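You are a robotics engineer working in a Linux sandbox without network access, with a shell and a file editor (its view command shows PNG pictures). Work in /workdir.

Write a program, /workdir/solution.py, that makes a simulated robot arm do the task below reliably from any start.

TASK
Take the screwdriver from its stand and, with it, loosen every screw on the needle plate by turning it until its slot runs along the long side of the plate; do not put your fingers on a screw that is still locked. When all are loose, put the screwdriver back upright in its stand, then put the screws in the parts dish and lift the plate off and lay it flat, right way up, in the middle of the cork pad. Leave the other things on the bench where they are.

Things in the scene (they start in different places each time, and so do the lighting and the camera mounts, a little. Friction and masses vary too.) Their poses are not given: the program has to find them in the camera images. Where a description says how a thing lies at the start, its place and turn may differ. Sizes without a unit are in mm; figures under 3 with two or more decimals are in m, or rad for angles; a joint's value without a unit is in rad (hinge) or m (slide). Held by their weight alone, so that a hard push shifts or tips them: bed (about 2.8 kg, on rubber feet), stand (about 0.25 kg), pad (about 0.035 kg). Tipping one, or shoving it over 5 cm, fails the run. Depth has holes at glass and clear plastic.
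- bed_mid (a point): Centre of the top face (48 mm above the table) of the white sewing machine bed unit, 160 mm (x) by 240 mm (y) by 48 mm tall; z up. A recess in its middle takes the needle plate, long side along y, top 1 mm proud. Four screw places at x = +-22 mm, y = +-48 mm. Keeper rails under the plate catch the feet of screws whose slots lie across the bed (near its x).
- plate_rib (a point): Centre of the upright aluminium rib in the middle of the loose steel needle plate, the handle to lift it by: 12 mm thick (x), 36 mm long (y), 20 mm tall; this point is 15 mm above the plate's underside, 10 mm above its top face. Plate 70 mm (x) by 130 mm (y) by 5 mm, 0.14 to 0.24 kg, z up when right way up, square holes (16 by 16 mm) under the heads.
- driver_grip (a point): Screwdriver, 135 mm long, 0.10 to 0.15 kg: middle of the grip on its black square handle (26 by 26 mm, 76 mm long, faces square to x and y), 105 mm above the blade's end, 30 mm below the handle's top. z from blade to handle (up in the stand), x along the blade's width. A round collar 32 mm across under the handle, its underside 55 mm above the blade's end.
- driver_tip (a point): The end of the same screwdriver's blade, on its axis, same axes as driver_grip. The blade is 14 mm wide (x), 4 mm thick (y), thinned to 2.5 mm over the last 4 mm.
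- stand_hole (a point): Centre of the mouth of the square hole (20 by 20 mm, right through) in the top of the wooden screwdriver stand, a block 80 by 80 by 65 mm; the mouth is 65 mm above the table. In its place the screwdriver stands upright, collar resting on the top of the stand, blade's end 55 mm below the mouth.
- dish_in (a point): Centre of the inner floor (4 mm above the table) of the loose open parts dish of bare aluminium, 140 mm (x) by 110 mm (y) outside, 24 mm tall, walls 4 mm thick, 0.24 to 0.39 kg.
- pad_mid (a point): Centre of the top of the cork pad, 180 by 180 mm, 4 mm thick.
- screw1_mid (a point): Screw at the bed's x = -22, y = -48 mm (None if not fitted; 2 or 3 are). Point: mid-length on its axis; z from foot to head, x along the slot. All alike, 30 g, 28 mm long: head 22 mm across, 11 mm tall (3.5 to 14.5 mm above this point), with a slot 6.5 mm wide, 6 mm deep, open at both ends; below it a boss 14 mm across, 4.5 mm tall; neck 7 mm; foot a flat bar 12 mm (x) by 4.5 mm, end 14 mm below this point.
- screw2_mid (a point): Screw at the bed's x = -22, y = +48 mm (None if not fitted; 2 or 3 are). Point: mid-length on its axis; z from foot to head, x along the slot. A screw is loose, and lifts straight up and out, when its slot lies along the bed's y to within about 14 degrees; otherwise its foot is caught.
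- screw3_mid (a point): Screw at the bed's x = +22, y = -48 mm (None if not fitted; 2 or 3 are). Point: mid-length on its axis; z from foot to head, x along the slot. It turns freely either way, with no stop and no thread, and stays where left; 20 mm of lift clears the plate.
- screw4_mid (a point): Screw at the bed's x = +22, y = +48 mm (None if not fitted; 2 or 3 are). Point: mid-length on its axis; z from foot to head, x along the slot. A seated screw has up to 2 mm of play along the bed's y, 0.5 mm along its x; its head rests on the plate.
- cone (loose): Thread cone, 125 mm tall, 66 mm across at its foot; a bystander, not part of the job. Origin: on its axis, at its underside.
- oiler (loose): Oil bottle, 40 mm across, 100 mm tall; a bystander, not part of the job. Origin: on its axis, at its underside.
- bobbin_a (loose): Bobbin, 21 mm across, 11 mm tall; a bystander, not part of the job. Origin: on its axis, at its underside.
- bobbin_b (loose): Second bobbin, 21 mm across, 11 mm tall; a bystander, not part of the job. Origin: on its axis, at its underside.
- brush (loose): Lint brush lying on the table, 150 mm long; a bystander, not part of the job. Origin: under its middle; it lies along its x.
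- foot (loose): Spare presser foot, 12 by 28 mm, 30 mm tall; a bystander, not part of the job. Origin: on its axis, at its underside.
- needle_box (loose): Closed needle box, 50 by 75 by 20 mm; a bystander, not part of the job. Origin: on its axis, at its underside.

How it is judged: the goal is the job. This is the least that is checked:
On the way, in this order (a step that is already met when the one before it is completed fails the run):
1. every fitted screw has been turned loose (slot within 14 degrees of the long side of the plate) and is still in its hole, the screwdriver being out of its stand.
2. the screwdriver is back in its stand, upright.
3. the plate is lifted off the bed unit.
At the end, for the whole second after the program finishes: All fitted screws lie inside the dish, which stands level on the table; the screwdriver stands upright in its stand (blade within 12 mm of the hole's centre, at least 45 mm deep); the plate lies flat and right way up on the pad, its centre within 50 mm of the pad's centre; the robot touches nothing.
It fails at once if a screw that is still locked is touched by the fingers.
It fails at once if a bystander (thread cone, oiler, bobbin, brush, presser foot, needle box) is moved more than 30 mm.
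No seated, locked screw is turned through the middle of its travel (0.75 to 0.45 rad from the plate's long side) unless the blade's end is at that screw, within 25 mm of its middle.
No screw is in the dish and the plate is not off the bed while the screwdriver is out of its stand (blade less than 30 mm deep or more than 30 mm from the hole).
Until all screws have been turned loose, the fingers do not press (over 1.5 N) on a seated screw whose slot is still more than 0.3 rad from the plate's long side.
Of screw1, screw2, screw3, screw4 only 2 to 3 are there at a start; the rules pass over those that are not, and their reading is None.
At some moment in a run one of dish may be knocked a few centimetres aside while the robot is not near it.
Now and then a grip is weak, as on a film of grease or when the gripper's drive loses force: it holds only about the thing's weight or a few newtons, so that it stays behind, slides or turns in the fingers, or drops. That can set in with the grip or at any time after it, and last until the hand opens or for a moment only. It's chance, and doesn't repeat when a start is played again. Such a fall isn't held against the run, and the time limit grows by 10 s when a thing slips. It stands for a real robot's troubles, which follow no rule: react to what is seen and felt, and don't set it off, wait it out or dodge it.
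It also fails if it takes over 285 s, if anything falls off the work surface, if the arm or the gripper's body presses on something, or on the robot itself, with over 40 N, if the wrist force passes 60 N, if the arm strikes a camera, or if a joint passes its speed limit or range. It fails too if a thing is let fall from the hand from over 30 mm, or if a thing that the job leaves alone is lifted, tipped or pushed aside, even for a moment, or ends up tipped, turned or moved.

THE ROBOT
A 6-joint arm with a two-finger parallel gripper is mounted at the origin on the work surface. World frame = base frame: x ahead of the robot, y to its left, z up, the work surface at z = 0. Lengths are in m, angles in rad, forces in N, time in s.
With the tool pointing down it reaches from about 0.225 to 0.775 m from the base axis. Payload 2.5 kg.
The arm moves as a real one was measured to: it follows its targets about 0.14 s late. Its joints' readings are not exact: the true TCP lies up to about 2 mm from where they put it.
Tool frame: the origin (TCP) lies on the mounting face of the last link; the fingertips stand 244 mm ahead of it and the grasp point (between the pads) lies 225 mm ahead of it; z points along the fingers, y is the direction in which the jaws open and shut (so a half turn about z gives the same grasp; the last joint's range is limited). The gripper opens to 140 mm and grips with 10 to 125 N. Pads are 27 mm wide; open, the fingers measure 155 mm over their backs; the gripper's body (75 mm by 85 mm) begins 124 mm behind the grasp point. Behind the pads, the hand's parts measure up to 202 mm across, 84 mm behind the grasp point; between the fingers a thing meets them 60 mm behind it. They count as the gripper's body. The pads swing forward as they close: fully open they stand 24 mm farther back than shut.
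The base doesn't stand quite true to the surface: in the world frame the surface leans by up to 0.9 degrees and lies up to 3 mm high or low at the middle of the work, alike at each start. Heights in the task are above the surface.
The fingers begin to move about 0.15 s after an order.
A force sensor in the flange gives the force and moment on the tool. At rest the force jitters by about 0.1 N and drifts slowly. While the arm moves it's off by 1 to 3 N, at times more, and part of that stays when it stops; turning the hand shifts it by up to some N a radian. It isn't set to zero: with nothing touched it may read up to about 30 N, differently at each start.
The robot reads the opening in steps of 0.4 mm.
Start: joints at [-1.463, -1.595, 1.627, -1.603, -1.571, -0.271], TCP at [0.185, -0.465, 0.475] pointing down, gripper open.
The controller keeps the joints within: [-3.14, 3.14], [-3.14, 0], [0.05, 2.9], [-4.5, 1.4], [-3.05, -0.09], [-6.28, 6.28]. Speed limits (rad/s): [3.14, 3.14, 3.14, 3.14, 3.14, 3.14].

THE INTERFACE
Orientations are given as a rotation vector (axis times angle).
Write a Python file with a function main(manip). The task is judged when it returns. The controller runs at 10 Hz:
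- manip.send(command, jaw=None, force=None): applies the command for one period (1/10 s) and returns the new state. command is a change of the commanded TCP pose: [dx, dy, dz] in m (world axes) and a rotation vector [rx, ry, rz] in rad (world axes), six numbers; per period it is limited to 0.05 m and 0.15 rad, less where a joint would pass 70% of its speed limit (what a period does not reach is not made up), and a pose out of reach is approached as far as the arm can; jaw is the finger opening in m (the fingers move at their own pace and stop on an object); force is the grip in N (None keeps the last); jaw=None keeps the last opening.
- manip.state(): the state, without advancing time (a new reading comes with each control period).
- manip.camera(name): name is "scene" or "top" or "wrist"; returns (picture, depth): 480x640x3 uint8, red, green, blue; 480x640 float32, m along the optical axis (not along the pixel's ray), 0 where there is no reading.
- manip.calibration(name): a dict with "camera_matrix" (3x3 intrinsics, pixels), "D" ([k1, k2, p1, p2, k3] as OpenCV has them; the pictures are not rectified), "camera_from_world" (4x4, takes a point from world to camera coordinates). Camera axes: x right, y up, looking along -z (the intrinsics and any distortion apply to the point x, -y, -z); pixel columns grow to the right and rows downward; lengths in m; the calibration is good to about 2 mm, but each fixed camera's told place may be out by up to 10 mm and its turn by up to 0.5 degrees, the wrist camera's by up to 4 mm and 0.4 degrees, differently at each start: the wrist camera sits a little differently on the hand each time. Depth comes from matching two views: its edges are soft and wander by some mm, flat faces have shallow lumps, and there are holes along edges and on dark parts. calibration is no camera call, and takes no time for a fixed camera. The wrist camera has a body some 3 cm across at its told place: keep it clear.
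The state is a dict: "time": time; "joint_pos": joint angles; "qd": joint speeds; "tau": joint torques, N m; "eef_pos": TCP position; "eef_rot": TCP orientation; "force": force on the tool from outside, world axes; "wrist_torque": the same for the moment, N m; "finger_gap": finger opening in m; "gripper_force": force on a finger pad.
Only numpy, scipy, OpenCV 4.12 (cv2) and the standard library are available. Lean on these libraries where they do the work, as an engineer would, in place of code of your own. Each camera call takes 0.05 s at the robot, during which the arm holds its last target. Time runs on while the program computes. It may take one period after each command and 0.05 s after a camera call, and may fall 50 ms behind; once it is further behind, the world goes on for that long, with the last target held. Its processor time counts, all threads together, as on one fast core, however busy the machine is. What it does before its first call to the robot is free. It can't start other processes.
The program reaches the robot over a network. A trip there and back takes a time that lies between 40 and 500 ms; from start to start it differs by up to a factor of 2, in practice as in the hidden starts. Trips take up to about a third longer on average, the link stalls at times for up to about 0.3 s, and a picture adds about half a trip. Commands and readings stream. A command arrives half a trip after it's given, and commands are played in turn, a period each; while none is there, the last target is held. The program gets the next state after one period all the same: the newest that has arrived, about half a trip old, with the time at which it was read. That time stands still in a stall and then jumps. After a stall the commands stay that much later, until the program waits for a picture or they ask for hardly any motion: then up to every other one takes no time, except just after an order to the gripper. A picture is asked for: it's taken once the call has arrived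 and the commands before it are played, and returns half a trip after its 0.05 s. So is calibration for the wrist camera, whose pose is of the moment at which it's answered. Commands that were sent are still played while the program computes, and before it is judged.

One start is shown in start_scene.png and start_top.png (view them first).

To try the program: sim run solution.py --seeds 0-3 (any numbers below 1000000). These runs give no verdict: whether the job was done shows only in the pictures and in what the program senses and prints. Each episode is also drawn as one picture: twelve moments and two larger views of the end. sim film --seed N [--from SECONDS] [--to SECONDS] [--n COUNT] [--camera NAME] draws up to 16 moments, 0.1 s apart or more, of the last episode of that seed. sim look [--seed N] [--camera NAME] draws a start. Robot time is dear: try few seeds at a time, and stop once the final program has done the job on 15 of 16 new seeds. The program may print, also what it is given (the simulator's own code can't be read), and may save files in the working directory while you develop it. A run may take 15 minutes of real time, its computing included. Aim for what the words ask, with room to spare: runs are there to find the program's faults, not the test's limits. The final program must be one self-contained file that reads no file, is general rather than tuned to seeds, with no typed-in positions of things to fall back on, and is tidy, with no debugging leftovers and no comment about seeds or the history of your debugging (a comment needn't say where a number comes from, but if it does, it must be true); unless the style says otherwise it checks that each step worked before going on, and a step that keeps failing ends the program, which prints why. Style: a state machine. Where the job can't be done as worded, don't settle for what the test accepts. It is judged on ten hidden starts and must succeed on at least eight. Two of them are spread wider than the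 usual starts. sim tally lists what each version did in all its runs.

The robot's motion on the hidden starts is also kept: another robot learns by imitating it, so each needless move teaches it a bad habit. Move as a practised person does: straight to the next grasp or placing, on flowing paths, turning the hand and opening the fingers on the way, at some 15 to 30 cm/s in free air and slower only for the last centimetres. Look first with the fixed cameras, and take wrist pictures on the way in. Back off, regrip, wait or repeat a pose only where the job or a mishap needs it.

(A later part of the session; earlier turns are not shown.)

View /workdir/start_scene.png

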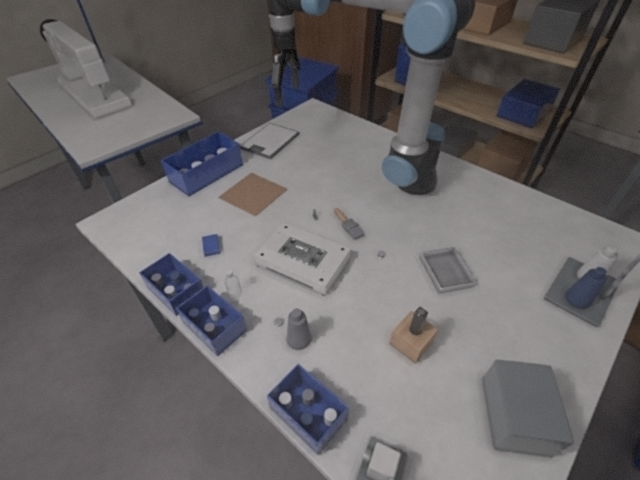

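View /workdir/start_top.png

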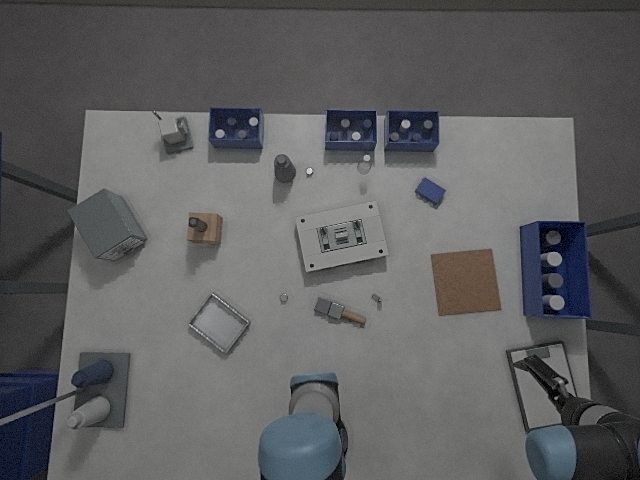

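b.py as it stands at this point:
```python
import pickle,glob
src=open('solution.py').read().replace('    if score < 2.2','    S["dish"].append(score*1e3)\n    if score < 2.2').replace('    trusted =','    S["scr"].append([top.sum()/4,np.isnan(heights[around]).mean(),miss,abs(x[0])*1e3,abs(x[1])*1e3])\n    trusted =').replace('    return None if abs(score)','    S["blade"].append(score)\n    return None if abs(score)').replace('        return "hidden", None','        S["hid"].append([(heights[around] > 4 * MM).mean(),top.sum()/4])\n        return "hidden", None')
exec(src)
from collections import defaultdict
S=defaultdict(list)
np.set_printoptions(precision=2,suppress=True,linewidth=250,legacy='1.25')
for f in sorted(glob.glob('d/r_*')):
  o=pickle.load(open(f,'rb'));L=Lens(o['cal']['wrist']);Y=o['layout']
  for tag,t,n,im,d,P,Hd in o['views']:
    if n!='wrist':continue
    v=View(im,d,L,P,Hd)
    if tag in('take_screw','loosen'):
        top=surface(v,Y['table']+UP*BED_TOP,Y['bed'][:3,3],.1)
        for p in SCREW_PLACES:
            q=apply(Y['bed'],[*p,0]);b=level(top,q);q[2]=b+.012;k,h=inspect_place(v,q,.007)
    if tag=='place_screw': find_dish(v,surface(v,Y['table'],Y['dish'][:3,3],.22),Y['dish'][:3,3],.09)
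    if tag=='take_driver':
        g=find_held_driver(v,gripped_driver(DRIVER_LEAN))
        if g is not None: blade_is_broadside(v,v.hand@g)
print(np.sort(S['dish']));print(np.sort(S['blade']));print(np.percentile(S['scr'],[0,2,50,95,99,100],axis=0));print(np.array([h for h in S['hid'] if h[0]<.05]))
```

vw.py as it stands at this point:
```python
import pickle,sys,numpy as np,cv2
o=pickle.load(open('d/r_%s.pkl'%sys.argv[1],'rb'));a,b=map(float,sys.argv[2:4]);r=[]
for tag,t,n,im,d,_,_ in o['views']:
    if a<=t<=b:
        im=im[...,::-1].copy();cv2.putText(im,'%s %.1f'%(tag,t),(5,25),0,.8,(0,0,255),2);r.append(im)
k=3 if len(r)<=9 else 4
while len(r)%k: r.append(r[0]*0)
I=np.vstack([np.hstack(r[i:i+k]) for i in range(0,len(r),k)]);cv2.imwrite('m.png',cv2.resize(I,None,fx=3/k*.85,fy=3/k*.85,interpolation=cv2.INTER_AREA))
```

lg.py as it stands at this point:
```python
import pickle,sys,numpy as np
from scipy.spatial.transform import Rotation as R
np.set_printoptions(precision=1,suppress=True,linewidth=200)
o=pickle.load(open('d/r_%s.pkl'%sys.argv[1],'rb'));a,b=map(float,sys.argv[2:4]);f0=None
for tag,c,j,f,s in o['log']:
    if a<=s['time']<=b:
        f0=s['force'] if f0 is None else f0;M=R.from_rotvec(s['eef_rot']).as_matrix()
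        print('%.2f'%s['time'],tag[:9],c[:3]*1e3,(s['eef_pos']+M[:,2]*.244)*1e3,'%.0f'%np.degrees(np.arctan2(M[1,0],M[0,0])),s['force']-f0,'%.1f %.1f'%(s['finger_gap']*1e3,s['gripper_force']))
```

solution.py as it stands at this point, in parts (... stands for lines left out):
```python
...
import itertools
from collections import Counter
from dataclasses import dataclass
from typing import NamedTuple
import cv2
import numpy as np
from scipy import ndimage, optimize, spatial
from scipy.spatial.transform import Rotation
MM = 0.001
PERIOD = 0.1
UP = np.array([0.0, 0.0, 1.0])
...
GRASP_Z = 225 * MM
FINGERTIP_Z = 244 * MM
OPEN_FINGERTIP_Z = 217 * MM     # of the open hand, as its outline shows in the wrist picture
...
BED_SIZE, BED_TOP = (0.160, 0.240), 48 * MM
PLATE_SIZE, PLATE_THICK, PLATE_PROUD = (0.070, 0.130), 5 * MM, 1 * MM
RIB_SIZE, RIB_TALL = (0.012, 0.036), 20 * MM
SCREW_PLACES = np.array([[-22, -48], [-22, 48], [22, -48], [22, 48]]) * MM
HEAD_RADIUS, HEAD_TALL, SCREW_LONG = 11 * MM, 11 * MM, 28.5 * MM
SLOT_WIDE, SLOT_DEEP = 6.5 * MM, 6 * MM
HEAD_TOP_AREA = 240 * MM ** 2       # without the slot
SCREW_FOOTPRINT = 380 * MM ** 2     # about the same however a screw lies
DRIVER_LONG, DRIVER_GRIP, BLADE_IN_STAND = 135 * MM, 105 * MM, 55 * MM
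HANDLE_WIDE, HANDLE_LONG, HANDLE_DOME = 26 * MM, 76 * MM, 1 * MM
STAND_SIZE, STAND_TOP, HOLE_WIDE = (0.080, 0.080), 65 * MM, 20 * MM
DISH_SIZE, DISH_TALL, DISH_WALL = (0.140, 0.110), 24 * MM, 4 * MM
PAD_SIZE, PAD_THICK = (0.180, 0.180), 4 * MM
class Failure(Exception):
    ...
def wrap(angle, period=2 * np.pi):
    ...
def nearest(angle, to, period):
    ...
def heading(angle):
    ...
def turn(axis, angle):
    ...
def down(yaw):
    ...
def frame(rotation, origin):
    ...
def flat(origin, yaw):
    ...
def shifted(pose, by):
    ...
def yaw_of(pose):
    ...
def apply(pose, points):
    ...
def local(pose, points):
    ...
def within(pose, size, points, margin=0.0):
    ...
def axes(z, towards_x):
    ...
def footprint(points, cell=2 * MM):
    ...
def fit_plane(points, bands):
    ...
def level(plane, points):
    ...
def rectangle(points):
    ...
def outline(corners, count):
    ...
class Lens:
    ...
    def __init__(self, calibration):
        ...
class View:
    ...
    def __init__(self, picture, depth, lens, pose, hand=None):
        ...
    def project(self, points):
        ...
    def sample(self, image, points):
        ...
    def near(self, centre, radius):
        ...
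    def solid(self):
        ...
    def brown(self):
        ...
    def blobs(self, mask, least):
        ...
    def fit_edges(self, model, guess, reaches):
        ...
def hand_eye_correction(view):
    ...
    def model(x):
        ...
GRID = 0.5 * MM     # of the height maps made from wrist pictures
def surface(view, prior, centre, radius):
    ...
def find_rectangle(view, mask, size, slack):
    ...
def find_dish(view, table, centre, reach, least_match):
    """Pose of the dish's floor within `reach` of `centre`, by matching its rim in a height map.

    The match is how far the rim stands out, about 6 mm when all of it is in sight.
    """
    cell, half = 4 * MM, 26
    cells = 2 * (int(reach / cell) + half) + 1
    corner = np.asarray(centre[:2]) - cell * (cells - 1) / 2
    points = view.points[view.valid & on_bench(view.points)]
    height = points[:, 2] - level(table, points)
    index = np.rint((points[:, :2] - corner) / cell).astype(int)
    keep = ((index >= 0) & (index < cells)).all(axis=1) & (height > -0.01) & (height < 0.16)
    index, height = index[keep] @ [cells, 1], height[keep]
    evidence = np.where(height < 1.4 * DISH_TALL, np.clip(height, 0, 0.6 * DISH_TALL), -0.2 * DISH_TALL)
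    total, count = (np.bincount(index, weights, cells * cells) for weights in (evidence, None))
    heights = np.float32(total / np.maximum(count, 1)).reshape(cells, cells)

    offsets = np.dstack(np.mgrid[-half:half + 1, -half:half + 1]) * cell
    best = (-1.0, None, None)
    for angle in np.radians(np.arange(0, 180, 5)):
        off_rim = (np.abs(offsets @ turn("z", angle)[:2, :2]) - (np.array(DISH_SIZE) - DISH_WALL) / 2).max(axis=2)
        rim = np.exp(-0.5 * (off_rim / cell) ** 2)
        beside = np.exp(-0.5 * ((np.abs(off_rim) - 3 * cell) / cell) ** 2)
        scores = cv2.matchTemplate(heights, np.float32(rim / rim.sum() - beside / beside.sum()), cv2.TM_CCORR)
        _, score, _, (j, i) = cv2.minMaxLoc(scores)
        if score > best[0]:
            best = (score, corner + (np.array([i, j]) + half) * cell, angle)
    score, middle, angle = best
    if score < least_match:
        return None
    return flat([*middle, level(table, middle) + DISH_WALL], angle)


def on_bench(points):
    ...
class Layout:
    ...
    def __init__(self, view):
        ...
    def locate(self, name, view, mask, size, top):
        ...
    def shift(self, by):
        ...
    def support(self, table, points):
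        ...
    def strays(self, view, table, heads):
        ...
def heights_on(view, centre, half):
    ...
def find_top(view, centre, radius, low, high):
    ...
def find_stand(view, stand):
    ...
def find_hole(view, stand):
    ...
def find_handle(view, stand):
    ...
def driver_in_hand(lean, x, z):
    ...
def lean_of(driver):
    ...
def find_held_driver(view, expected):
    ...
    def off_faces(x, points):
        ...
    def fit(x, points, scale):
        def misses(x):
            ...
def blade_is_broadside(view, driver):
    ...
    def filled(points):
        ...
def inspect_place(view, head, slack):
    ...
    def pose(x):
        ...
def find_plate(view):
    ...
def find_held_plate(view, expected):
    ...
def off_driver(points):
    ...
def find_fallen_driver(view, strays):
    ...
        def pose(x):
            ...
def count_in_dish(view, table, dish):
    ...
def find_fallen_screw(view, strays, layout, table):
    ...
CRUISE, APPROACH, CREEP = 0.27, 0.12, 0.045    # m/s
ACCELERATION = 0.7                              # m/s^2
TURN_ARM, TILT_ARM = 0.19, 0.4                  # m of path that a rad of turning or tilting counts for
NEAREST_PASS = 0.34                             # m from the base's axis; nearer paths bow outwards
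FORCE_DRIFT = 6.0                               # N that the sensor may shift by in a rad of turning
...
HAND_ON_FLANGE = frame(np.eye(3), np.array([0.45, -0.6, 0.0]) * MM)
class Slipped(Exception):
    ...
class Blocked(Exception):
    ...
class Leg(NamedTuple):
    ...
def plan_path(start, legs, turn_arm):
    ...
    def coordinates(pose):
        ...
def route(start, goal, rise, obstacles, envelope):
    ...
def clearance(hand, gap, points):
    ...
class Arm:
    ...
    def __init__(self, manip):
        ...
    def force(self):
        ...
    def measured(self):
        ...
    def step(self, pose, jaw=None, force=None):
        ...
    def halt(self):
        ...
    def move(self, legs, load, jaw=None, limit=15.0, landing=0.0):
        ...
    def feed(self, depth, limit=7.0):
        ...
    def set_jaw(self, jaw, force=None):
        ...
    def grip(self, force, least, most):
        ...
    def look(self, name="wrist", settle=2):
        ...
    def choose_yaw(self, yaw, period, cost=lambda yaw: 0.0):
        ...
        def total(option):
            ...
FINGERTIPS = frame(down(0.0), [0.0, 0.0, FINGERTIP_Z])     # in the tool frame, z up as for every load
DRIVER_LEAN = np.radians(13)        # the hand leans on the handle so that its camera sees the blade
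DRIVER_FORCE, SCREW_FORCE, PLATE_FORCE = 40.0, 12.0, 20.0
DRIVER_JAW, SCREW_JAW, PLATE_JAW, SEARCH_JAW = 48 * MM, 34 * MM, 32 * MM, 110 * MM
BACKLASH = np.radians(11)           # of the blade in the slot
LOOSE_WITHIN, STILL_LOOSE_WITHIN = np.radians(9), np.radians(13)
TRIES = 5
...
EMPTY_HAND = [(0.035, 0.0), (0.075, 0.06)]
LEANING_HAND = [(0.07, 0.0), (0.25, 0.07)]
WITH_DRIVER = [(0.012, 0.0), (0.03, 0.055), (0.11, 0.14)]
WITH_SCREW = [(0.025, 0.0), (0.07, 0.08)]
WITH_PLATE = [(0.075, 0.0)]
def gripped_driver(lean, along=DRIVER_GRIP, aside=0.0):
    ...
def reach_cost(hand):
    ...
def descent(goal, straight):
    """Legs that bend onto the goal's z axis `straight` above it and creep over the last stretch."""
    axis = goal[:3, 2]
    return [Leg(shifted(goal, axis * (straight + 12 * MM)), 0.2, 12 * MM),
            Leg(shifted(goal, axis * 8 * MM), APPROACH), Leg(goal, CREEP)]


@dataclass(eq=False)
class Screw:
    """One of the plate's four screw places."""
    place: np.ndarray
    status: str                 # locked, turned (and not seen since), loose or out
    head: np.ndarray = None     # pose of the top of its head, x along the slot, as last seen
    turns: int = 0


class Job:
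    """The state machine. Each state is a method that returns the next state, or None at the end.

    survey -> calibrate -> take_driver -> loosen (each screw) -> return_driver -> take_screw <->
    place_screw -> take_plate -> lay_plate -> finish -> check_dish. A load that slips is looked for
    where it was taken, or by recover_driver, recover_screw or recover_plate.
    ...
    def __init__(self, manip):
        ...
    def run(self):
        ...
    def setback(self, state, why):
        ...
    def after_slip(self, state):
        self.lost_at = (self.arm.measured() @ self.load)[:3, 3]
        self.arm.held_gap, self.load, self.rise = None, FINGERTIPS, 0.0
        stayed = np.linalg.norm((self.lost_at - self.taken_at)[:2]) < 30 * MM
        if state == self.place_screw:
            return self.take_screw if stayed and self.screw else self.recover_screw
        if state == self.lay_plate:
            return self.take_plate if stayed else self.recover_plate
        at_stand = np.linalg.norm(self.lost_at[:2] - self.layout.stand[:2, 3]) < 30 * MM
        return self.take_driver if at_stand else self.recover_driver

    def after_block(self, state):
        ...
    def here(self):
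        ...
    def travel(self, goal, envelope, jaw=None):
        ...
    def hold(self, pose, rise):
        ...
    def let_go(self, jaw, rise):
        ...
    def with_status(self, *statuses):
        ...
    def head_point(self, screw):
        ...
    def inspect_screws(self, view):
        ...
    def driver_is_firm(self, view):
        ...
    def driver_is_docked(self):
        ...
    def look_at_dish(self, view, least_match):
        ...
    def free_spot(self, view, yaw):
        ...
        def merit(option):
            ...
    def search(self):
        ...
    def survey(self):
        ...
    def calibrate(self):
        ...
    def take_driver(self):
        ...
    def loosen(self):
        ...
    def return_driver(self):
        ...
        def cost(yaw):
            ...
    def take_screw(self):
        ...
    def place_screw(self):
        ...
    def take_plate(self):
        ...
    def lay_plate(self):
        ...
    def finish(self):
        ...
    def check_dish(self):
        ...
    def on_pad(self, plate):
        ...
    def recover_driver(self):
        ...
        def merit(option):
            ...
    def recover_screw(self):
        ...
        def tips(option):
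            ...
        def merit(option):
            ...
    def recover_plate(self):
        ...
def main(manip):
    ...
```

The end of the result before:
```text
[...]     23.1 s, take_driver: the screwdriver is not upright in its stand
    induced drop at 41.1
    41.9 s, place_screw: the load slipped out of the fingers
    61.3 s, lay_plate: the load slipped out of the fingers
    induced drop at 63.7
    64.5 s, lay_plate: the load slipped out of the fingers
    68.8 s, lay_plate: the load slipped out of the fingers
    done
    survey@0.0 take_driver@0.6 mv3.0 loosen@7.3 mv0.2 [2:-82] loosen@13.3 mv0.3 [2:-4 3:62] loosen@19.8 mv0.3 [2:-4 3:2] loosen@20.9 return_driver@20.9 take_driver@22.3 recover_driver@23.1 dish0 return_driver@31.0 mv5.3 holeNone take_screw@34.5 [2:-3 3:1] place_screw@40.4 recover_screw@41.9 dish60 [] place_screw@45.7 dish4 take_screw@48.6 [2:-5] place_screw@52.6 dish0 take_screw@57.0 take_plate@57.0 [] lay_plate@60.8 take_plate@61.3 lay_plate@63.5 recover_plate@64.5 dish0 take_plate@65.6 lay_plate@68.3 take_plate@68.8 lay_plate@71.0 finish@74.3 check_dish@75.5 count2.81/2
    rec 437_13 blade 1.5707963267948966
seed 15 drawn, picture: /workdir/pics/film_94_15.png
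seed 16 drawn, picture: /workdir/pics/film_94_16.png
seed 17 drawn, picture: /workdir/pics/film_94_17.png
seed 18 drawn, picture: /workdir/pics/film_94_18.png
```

```bash
cd /workdir; cat > b.py <<'E'
import pickle,glob
from solution import *
np.set_printoptions(precision=1,suppress=True,linewidth=250,legacy='1.25')
for f in sorted(glob.glob('d/r_*')):
  o=pickle.load(open(f,'rb'));L=Lens(o['cal']['wrist']);Y=o['layout'];st=None
  for tag,t,n,im,d,P,Hd in o['views']:
    if n!='wrist' or 'driver' not in tag:continue
    v=View(im,d,L,P,Hd)
    if tag=='take_driver' and st is None: st=find_stand(v,Y['stand'])
    if tag=='return_driver':
        h=find_hole(v,st);print(None if h is None else local(flat(st[:3,3],yaw_of(Hd)),h)[:2]*1e3,round(np.degrees(np.arccos(-Hd[2,2]))),end=' | ')
o=pickle.load(open('d/r_497_-27.pkl','rb'))
print()
for tag,c,j,f,s in o['log']:
    if abs(s['qd']).max()>1.7: print(tag,s['time'],s['qd'],s['joint_pos'])
E
python3 b.py; python3 vw.py 483_-105 22 48
```

View /workdir/m.png

```text
None 70 | [1.  0.5] 15 | [-0.1  0.4] 13 | [ 6.3 -0.6] 62 | [2.7 0.1] 14 | None 13 | [ 0.5 -0.2] 14 | None 70 | [ 2.3 -0.2] 14 | [ 5.1 -0.9] 70 | [ 0.3 -0. ] 14 | [0.2 0.7] 15 | [ 1.9 -5.6] 14 | None 53 | [-0.1  1. ] 11 | [5.2 0.5] 70 | [0.6 1.5] 13 | [1.6 2. ] 13 | [1.3 1.9] 13 | [1.1 0.4] 14 | [1.4 0.2] 14 | [ 3.7 -2. ] 70 | [2.8 0.3] 13 | [0.2 2.2] 13 | [0.8 0.4] 14 | [ 1.9 -0.6] 13 | [1.8 0.6] 13 | [ 1.5 -0.1] 13 | [ 1.  -0.7] 13 | [ 1.2 -0.3] 16 | [ 0.9 -0.6] 15 | [1.2 1.5] 14 | 
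return_driver 36.5 [ 0.6  0.7 -0.2 -2.  -0.2  1.6] [-0.6 -1.5  2.5 -2.9 -0.4  1.9]
return_driver 36.6 [ 0.8  0.7 -0.3 -1.9 -0.4  1.7] [-0.5 -1.5  2.5 -3.1 -0.4  2.1]
```

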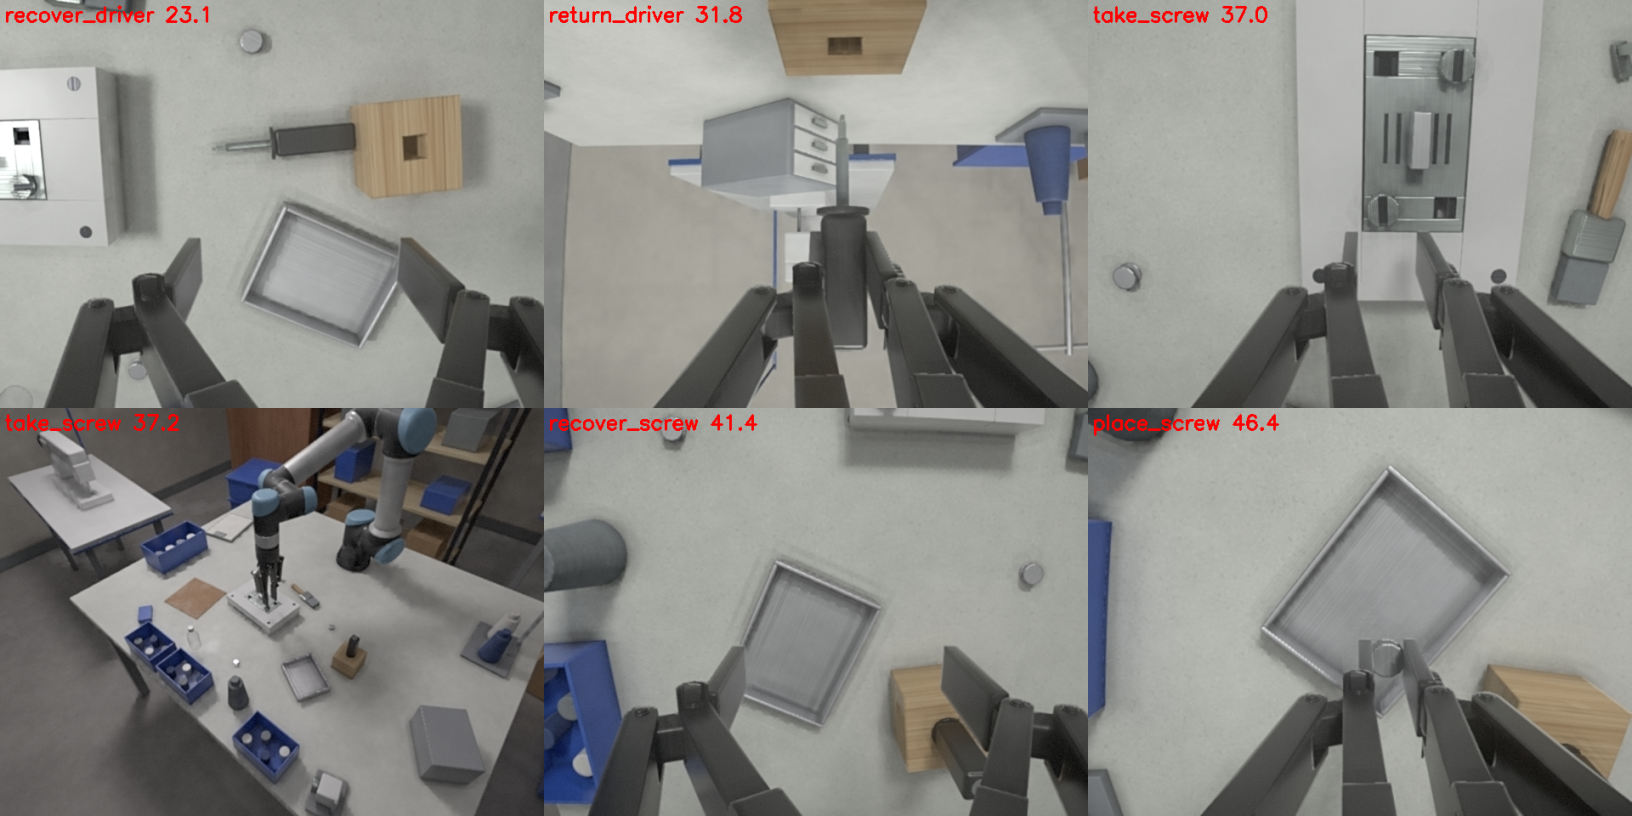

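```bash
cd /workdir; sim film --seed 16 --from 39.2 --to 47 --n 12 --camera wrist; python3 lg.py 483_-105 38.8 44.4 | awk 'NR%3==0'
```

View /workdir/pics/film_94_16.png

```text
picture: /workdir/pics/part_2_16.png
39.08 place_scr [2.4 5.5 4.5] [509.5 -56.8  68.9] -94 [-0.6 -0.1  1.3] 20.1 12.9
39.38 place_scr [ 9.5 21.8 -2.2] [511.4 -53.3 101.1] -94 [ 0.3 -1.   2. ] 20.1 12.9
39.68 place_scr [10.5 23.9 -2.4] [528.3 -14.8 102.6] -94 [ 0.4 -0.6  0.6] 26.2 0.0
39.90 place_scr [10.5 23.9 -2.4] [550.1  34.5  97.7] -94 [ 0.1 -0.9  1. ] 18.1 0.0
40.28 recover_s [0.4 1.7 2.4] [590.2 126.2  88.5] -94 [0.2 0.2 0.7] 0.0 0.0
40.58 recover_s [ 2.8 11.8 17. ] [588.4 124.1  90.4] -94 [ 0.7 -0.8  0.8] 3.9 0.0
40.88 recover_s [1.2 5.  7.3] [591.1 139.5 119.3] -94 [1.7 0.3 0.8] 78.7 0.0
41.18 recover_s [0. 0. 0.] [597.6 167.2 159.3] -94 [0.9 0.1 0.9] 110.0 0.0
41.95 recover_s [  9.4 -12.2  -7.1] [601.8 168.5 164.6] -94 [0.4 0.4 2.3] 91.9 0.0
42.25 recover_s [ 14.6 -19.  -11. ] [630.  132.5 143.7] -91 [0.2 1.1 1.5] 37.8 0.0
42.55 recover_s [ 14.6 -19.  -11. ] [673.   76.5 111.3] -86 [1.4 0.6 0.9] 37.8 0.0
42.85 recover_s [ 5.6 -7.3 -4.2] [713.9  22.9  80.1] -81 [ 0.  -0.5  0.5] 37.8 0.0
43.15 recover_s [ 0.   0.  -8.9] [730.8   0.5  66.2] -79 [ 1.3 -0.3  2.3] 37.8 0.0
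43.45 recover_s [  0.   0. -11.] [731.8  -0.5  42.6] -79 [ 1.6 -0.8  2.1] 37.8 0.0
43.75 recover_s [ 0.   0.  -2.7] [731.6  -0.4  14.7] -79 [1.5 0.1 1.8] 37.8 0.0
44.05 recover_s [0. 0. 0.] [731.7  -0.4   6.8] -79 [ 1.6 -0.3  2. ] 22.0 0.0
44.35 place_scr [0.  0.  3.2] [731.8  -0.5   6.8] -79 [ 0.8 -0.2  3.6] 18.5 12.9
```

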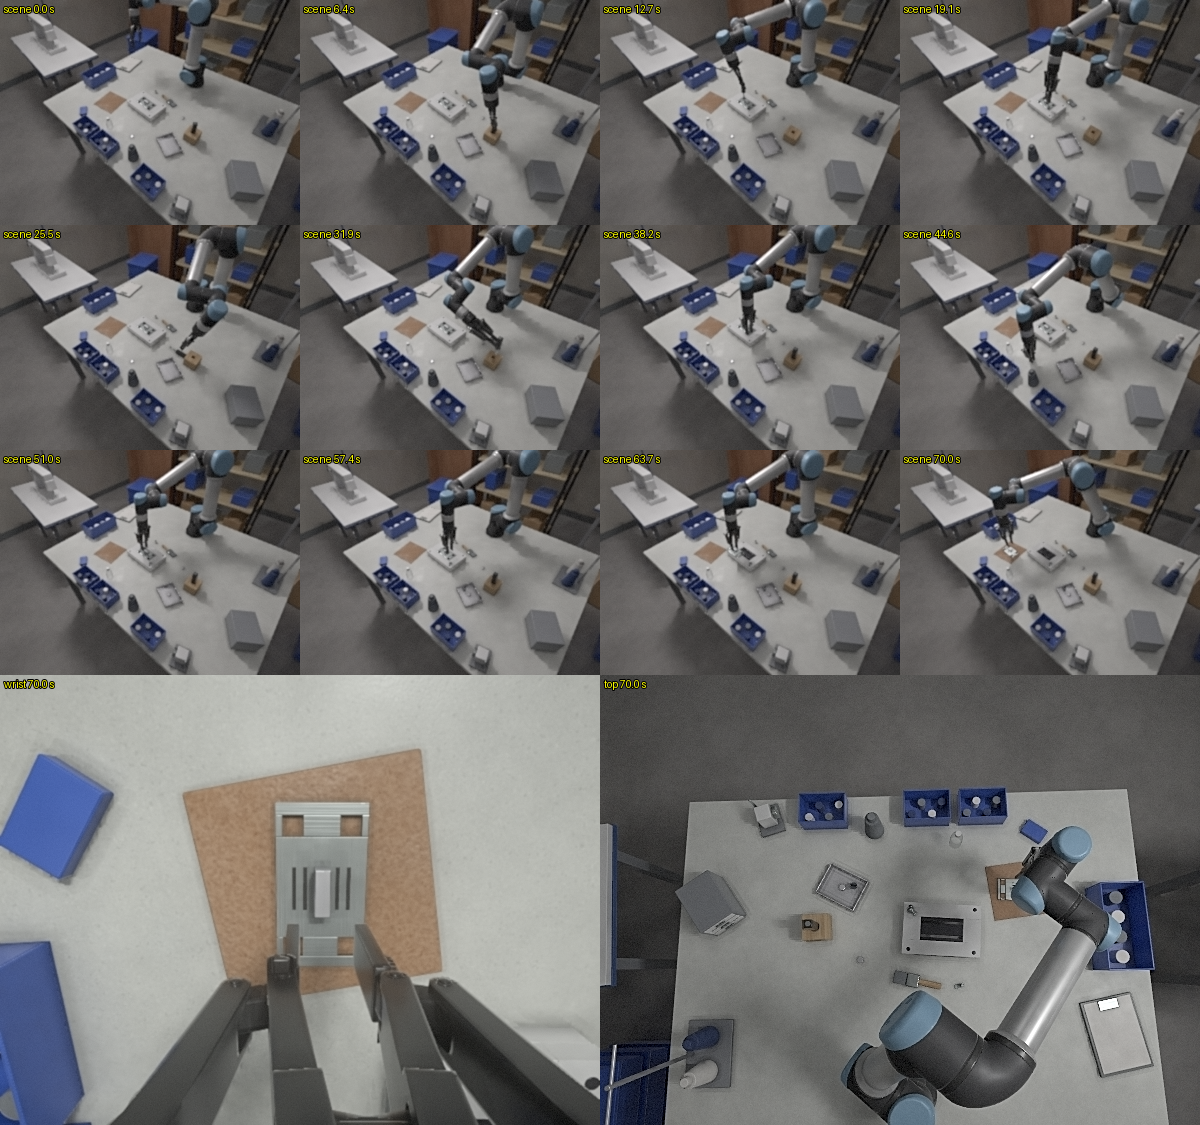

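```bash
cd /workdir; cat > b.py <<'E'
import pickle,glob
src=open('solution.py').read().replace('    if score < least','    print("score",score,middle,np.degrees(angle));G.append(heights)\n    if score < least');G=[]
exec(src)
np.set_printoptions(precision=3,suppress=True,linewidth=250,legacy='1.25')
o=pickle.load(open('d/r_483_-105.pkl','rb'));L=Lens(o['cal']['wrist']);Y=o['layout'];print(Y['dish'][:3,3])
for tag,t,n,im,d,P,Hd in o['views']:
    if n=='wrist' and tag in('recover_screw','place_screw','recover_driver'):
        v=View(im,d,L,P,Hd);print(tag,t);find_dish(v,surface(v,Y['table'],Y['dish'][:3,3],.22),Y['dish'][:3,3],.1,0)
A=np.hstack([cv2.resize(cv2.applyColorMap(np.clip((g+.005)/.02*255,0,255).astype('u1'),cv2.COLORMAP_TURBO),(400,400),interpolation=0) for g in G[:4]])
r=[]
for f in sorted(glob.glob('d/r_*'))[:12]:
    o=pickle.load(open(f,'rb'));Lt=Lens(o['cal']['top']);tag,t,n,im,d,P,_=[x for x in o['views'] if x[2]=='top'][0];v=View(im,d,Lt,P);G=[];Y=Layout(v)
    h=np.where(v.valid,v.points[...,2]-level(Y.table,v.points),0).astype('f4');h=cv2.blur(h,(3,3));h-=cv2.medianBlur(np.clip(h*4000+50,0,255).astype('u1'),31)/4000-50/4000
    r.append(cv2.applyColorMap(np.digitize(h,[.002,.003,.004,.005,.007]).astype('u1')*50,cv2.COLORMAP_TURBO)[140:360,120:520])
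cv2.imwrite('m.png',np.vstack([A]+[np.hstack(r[i:i+4]) for i in(0,4,8)]))
E
python3 b.py | head -12
```

View /workdir/m.png

```text
[0.633 0.212 0.004]
recover_driver 23.0583
score 0.0071050371043384075 [0.637 0.208] 59.99999999999999
recover_screw 41.3917
score 0.006080176215618849 [0.617 0.172] 59.99999999999999
place_screw 46.4083
score 0.0062119862996041775 [0.633 0.212] 59.99999999999999
place_screw 54.1083
score 0.00636383518576622 [0.633 0.212] 59.99999999999999
score 0.005679043009877205 [0.453 0.38 ] 160.0
score 0.005362333729863167 [0.666 0.248] 119.99999999999999
score 0.005774876102805138 [0.662 0.248] 119.99999999999999
```

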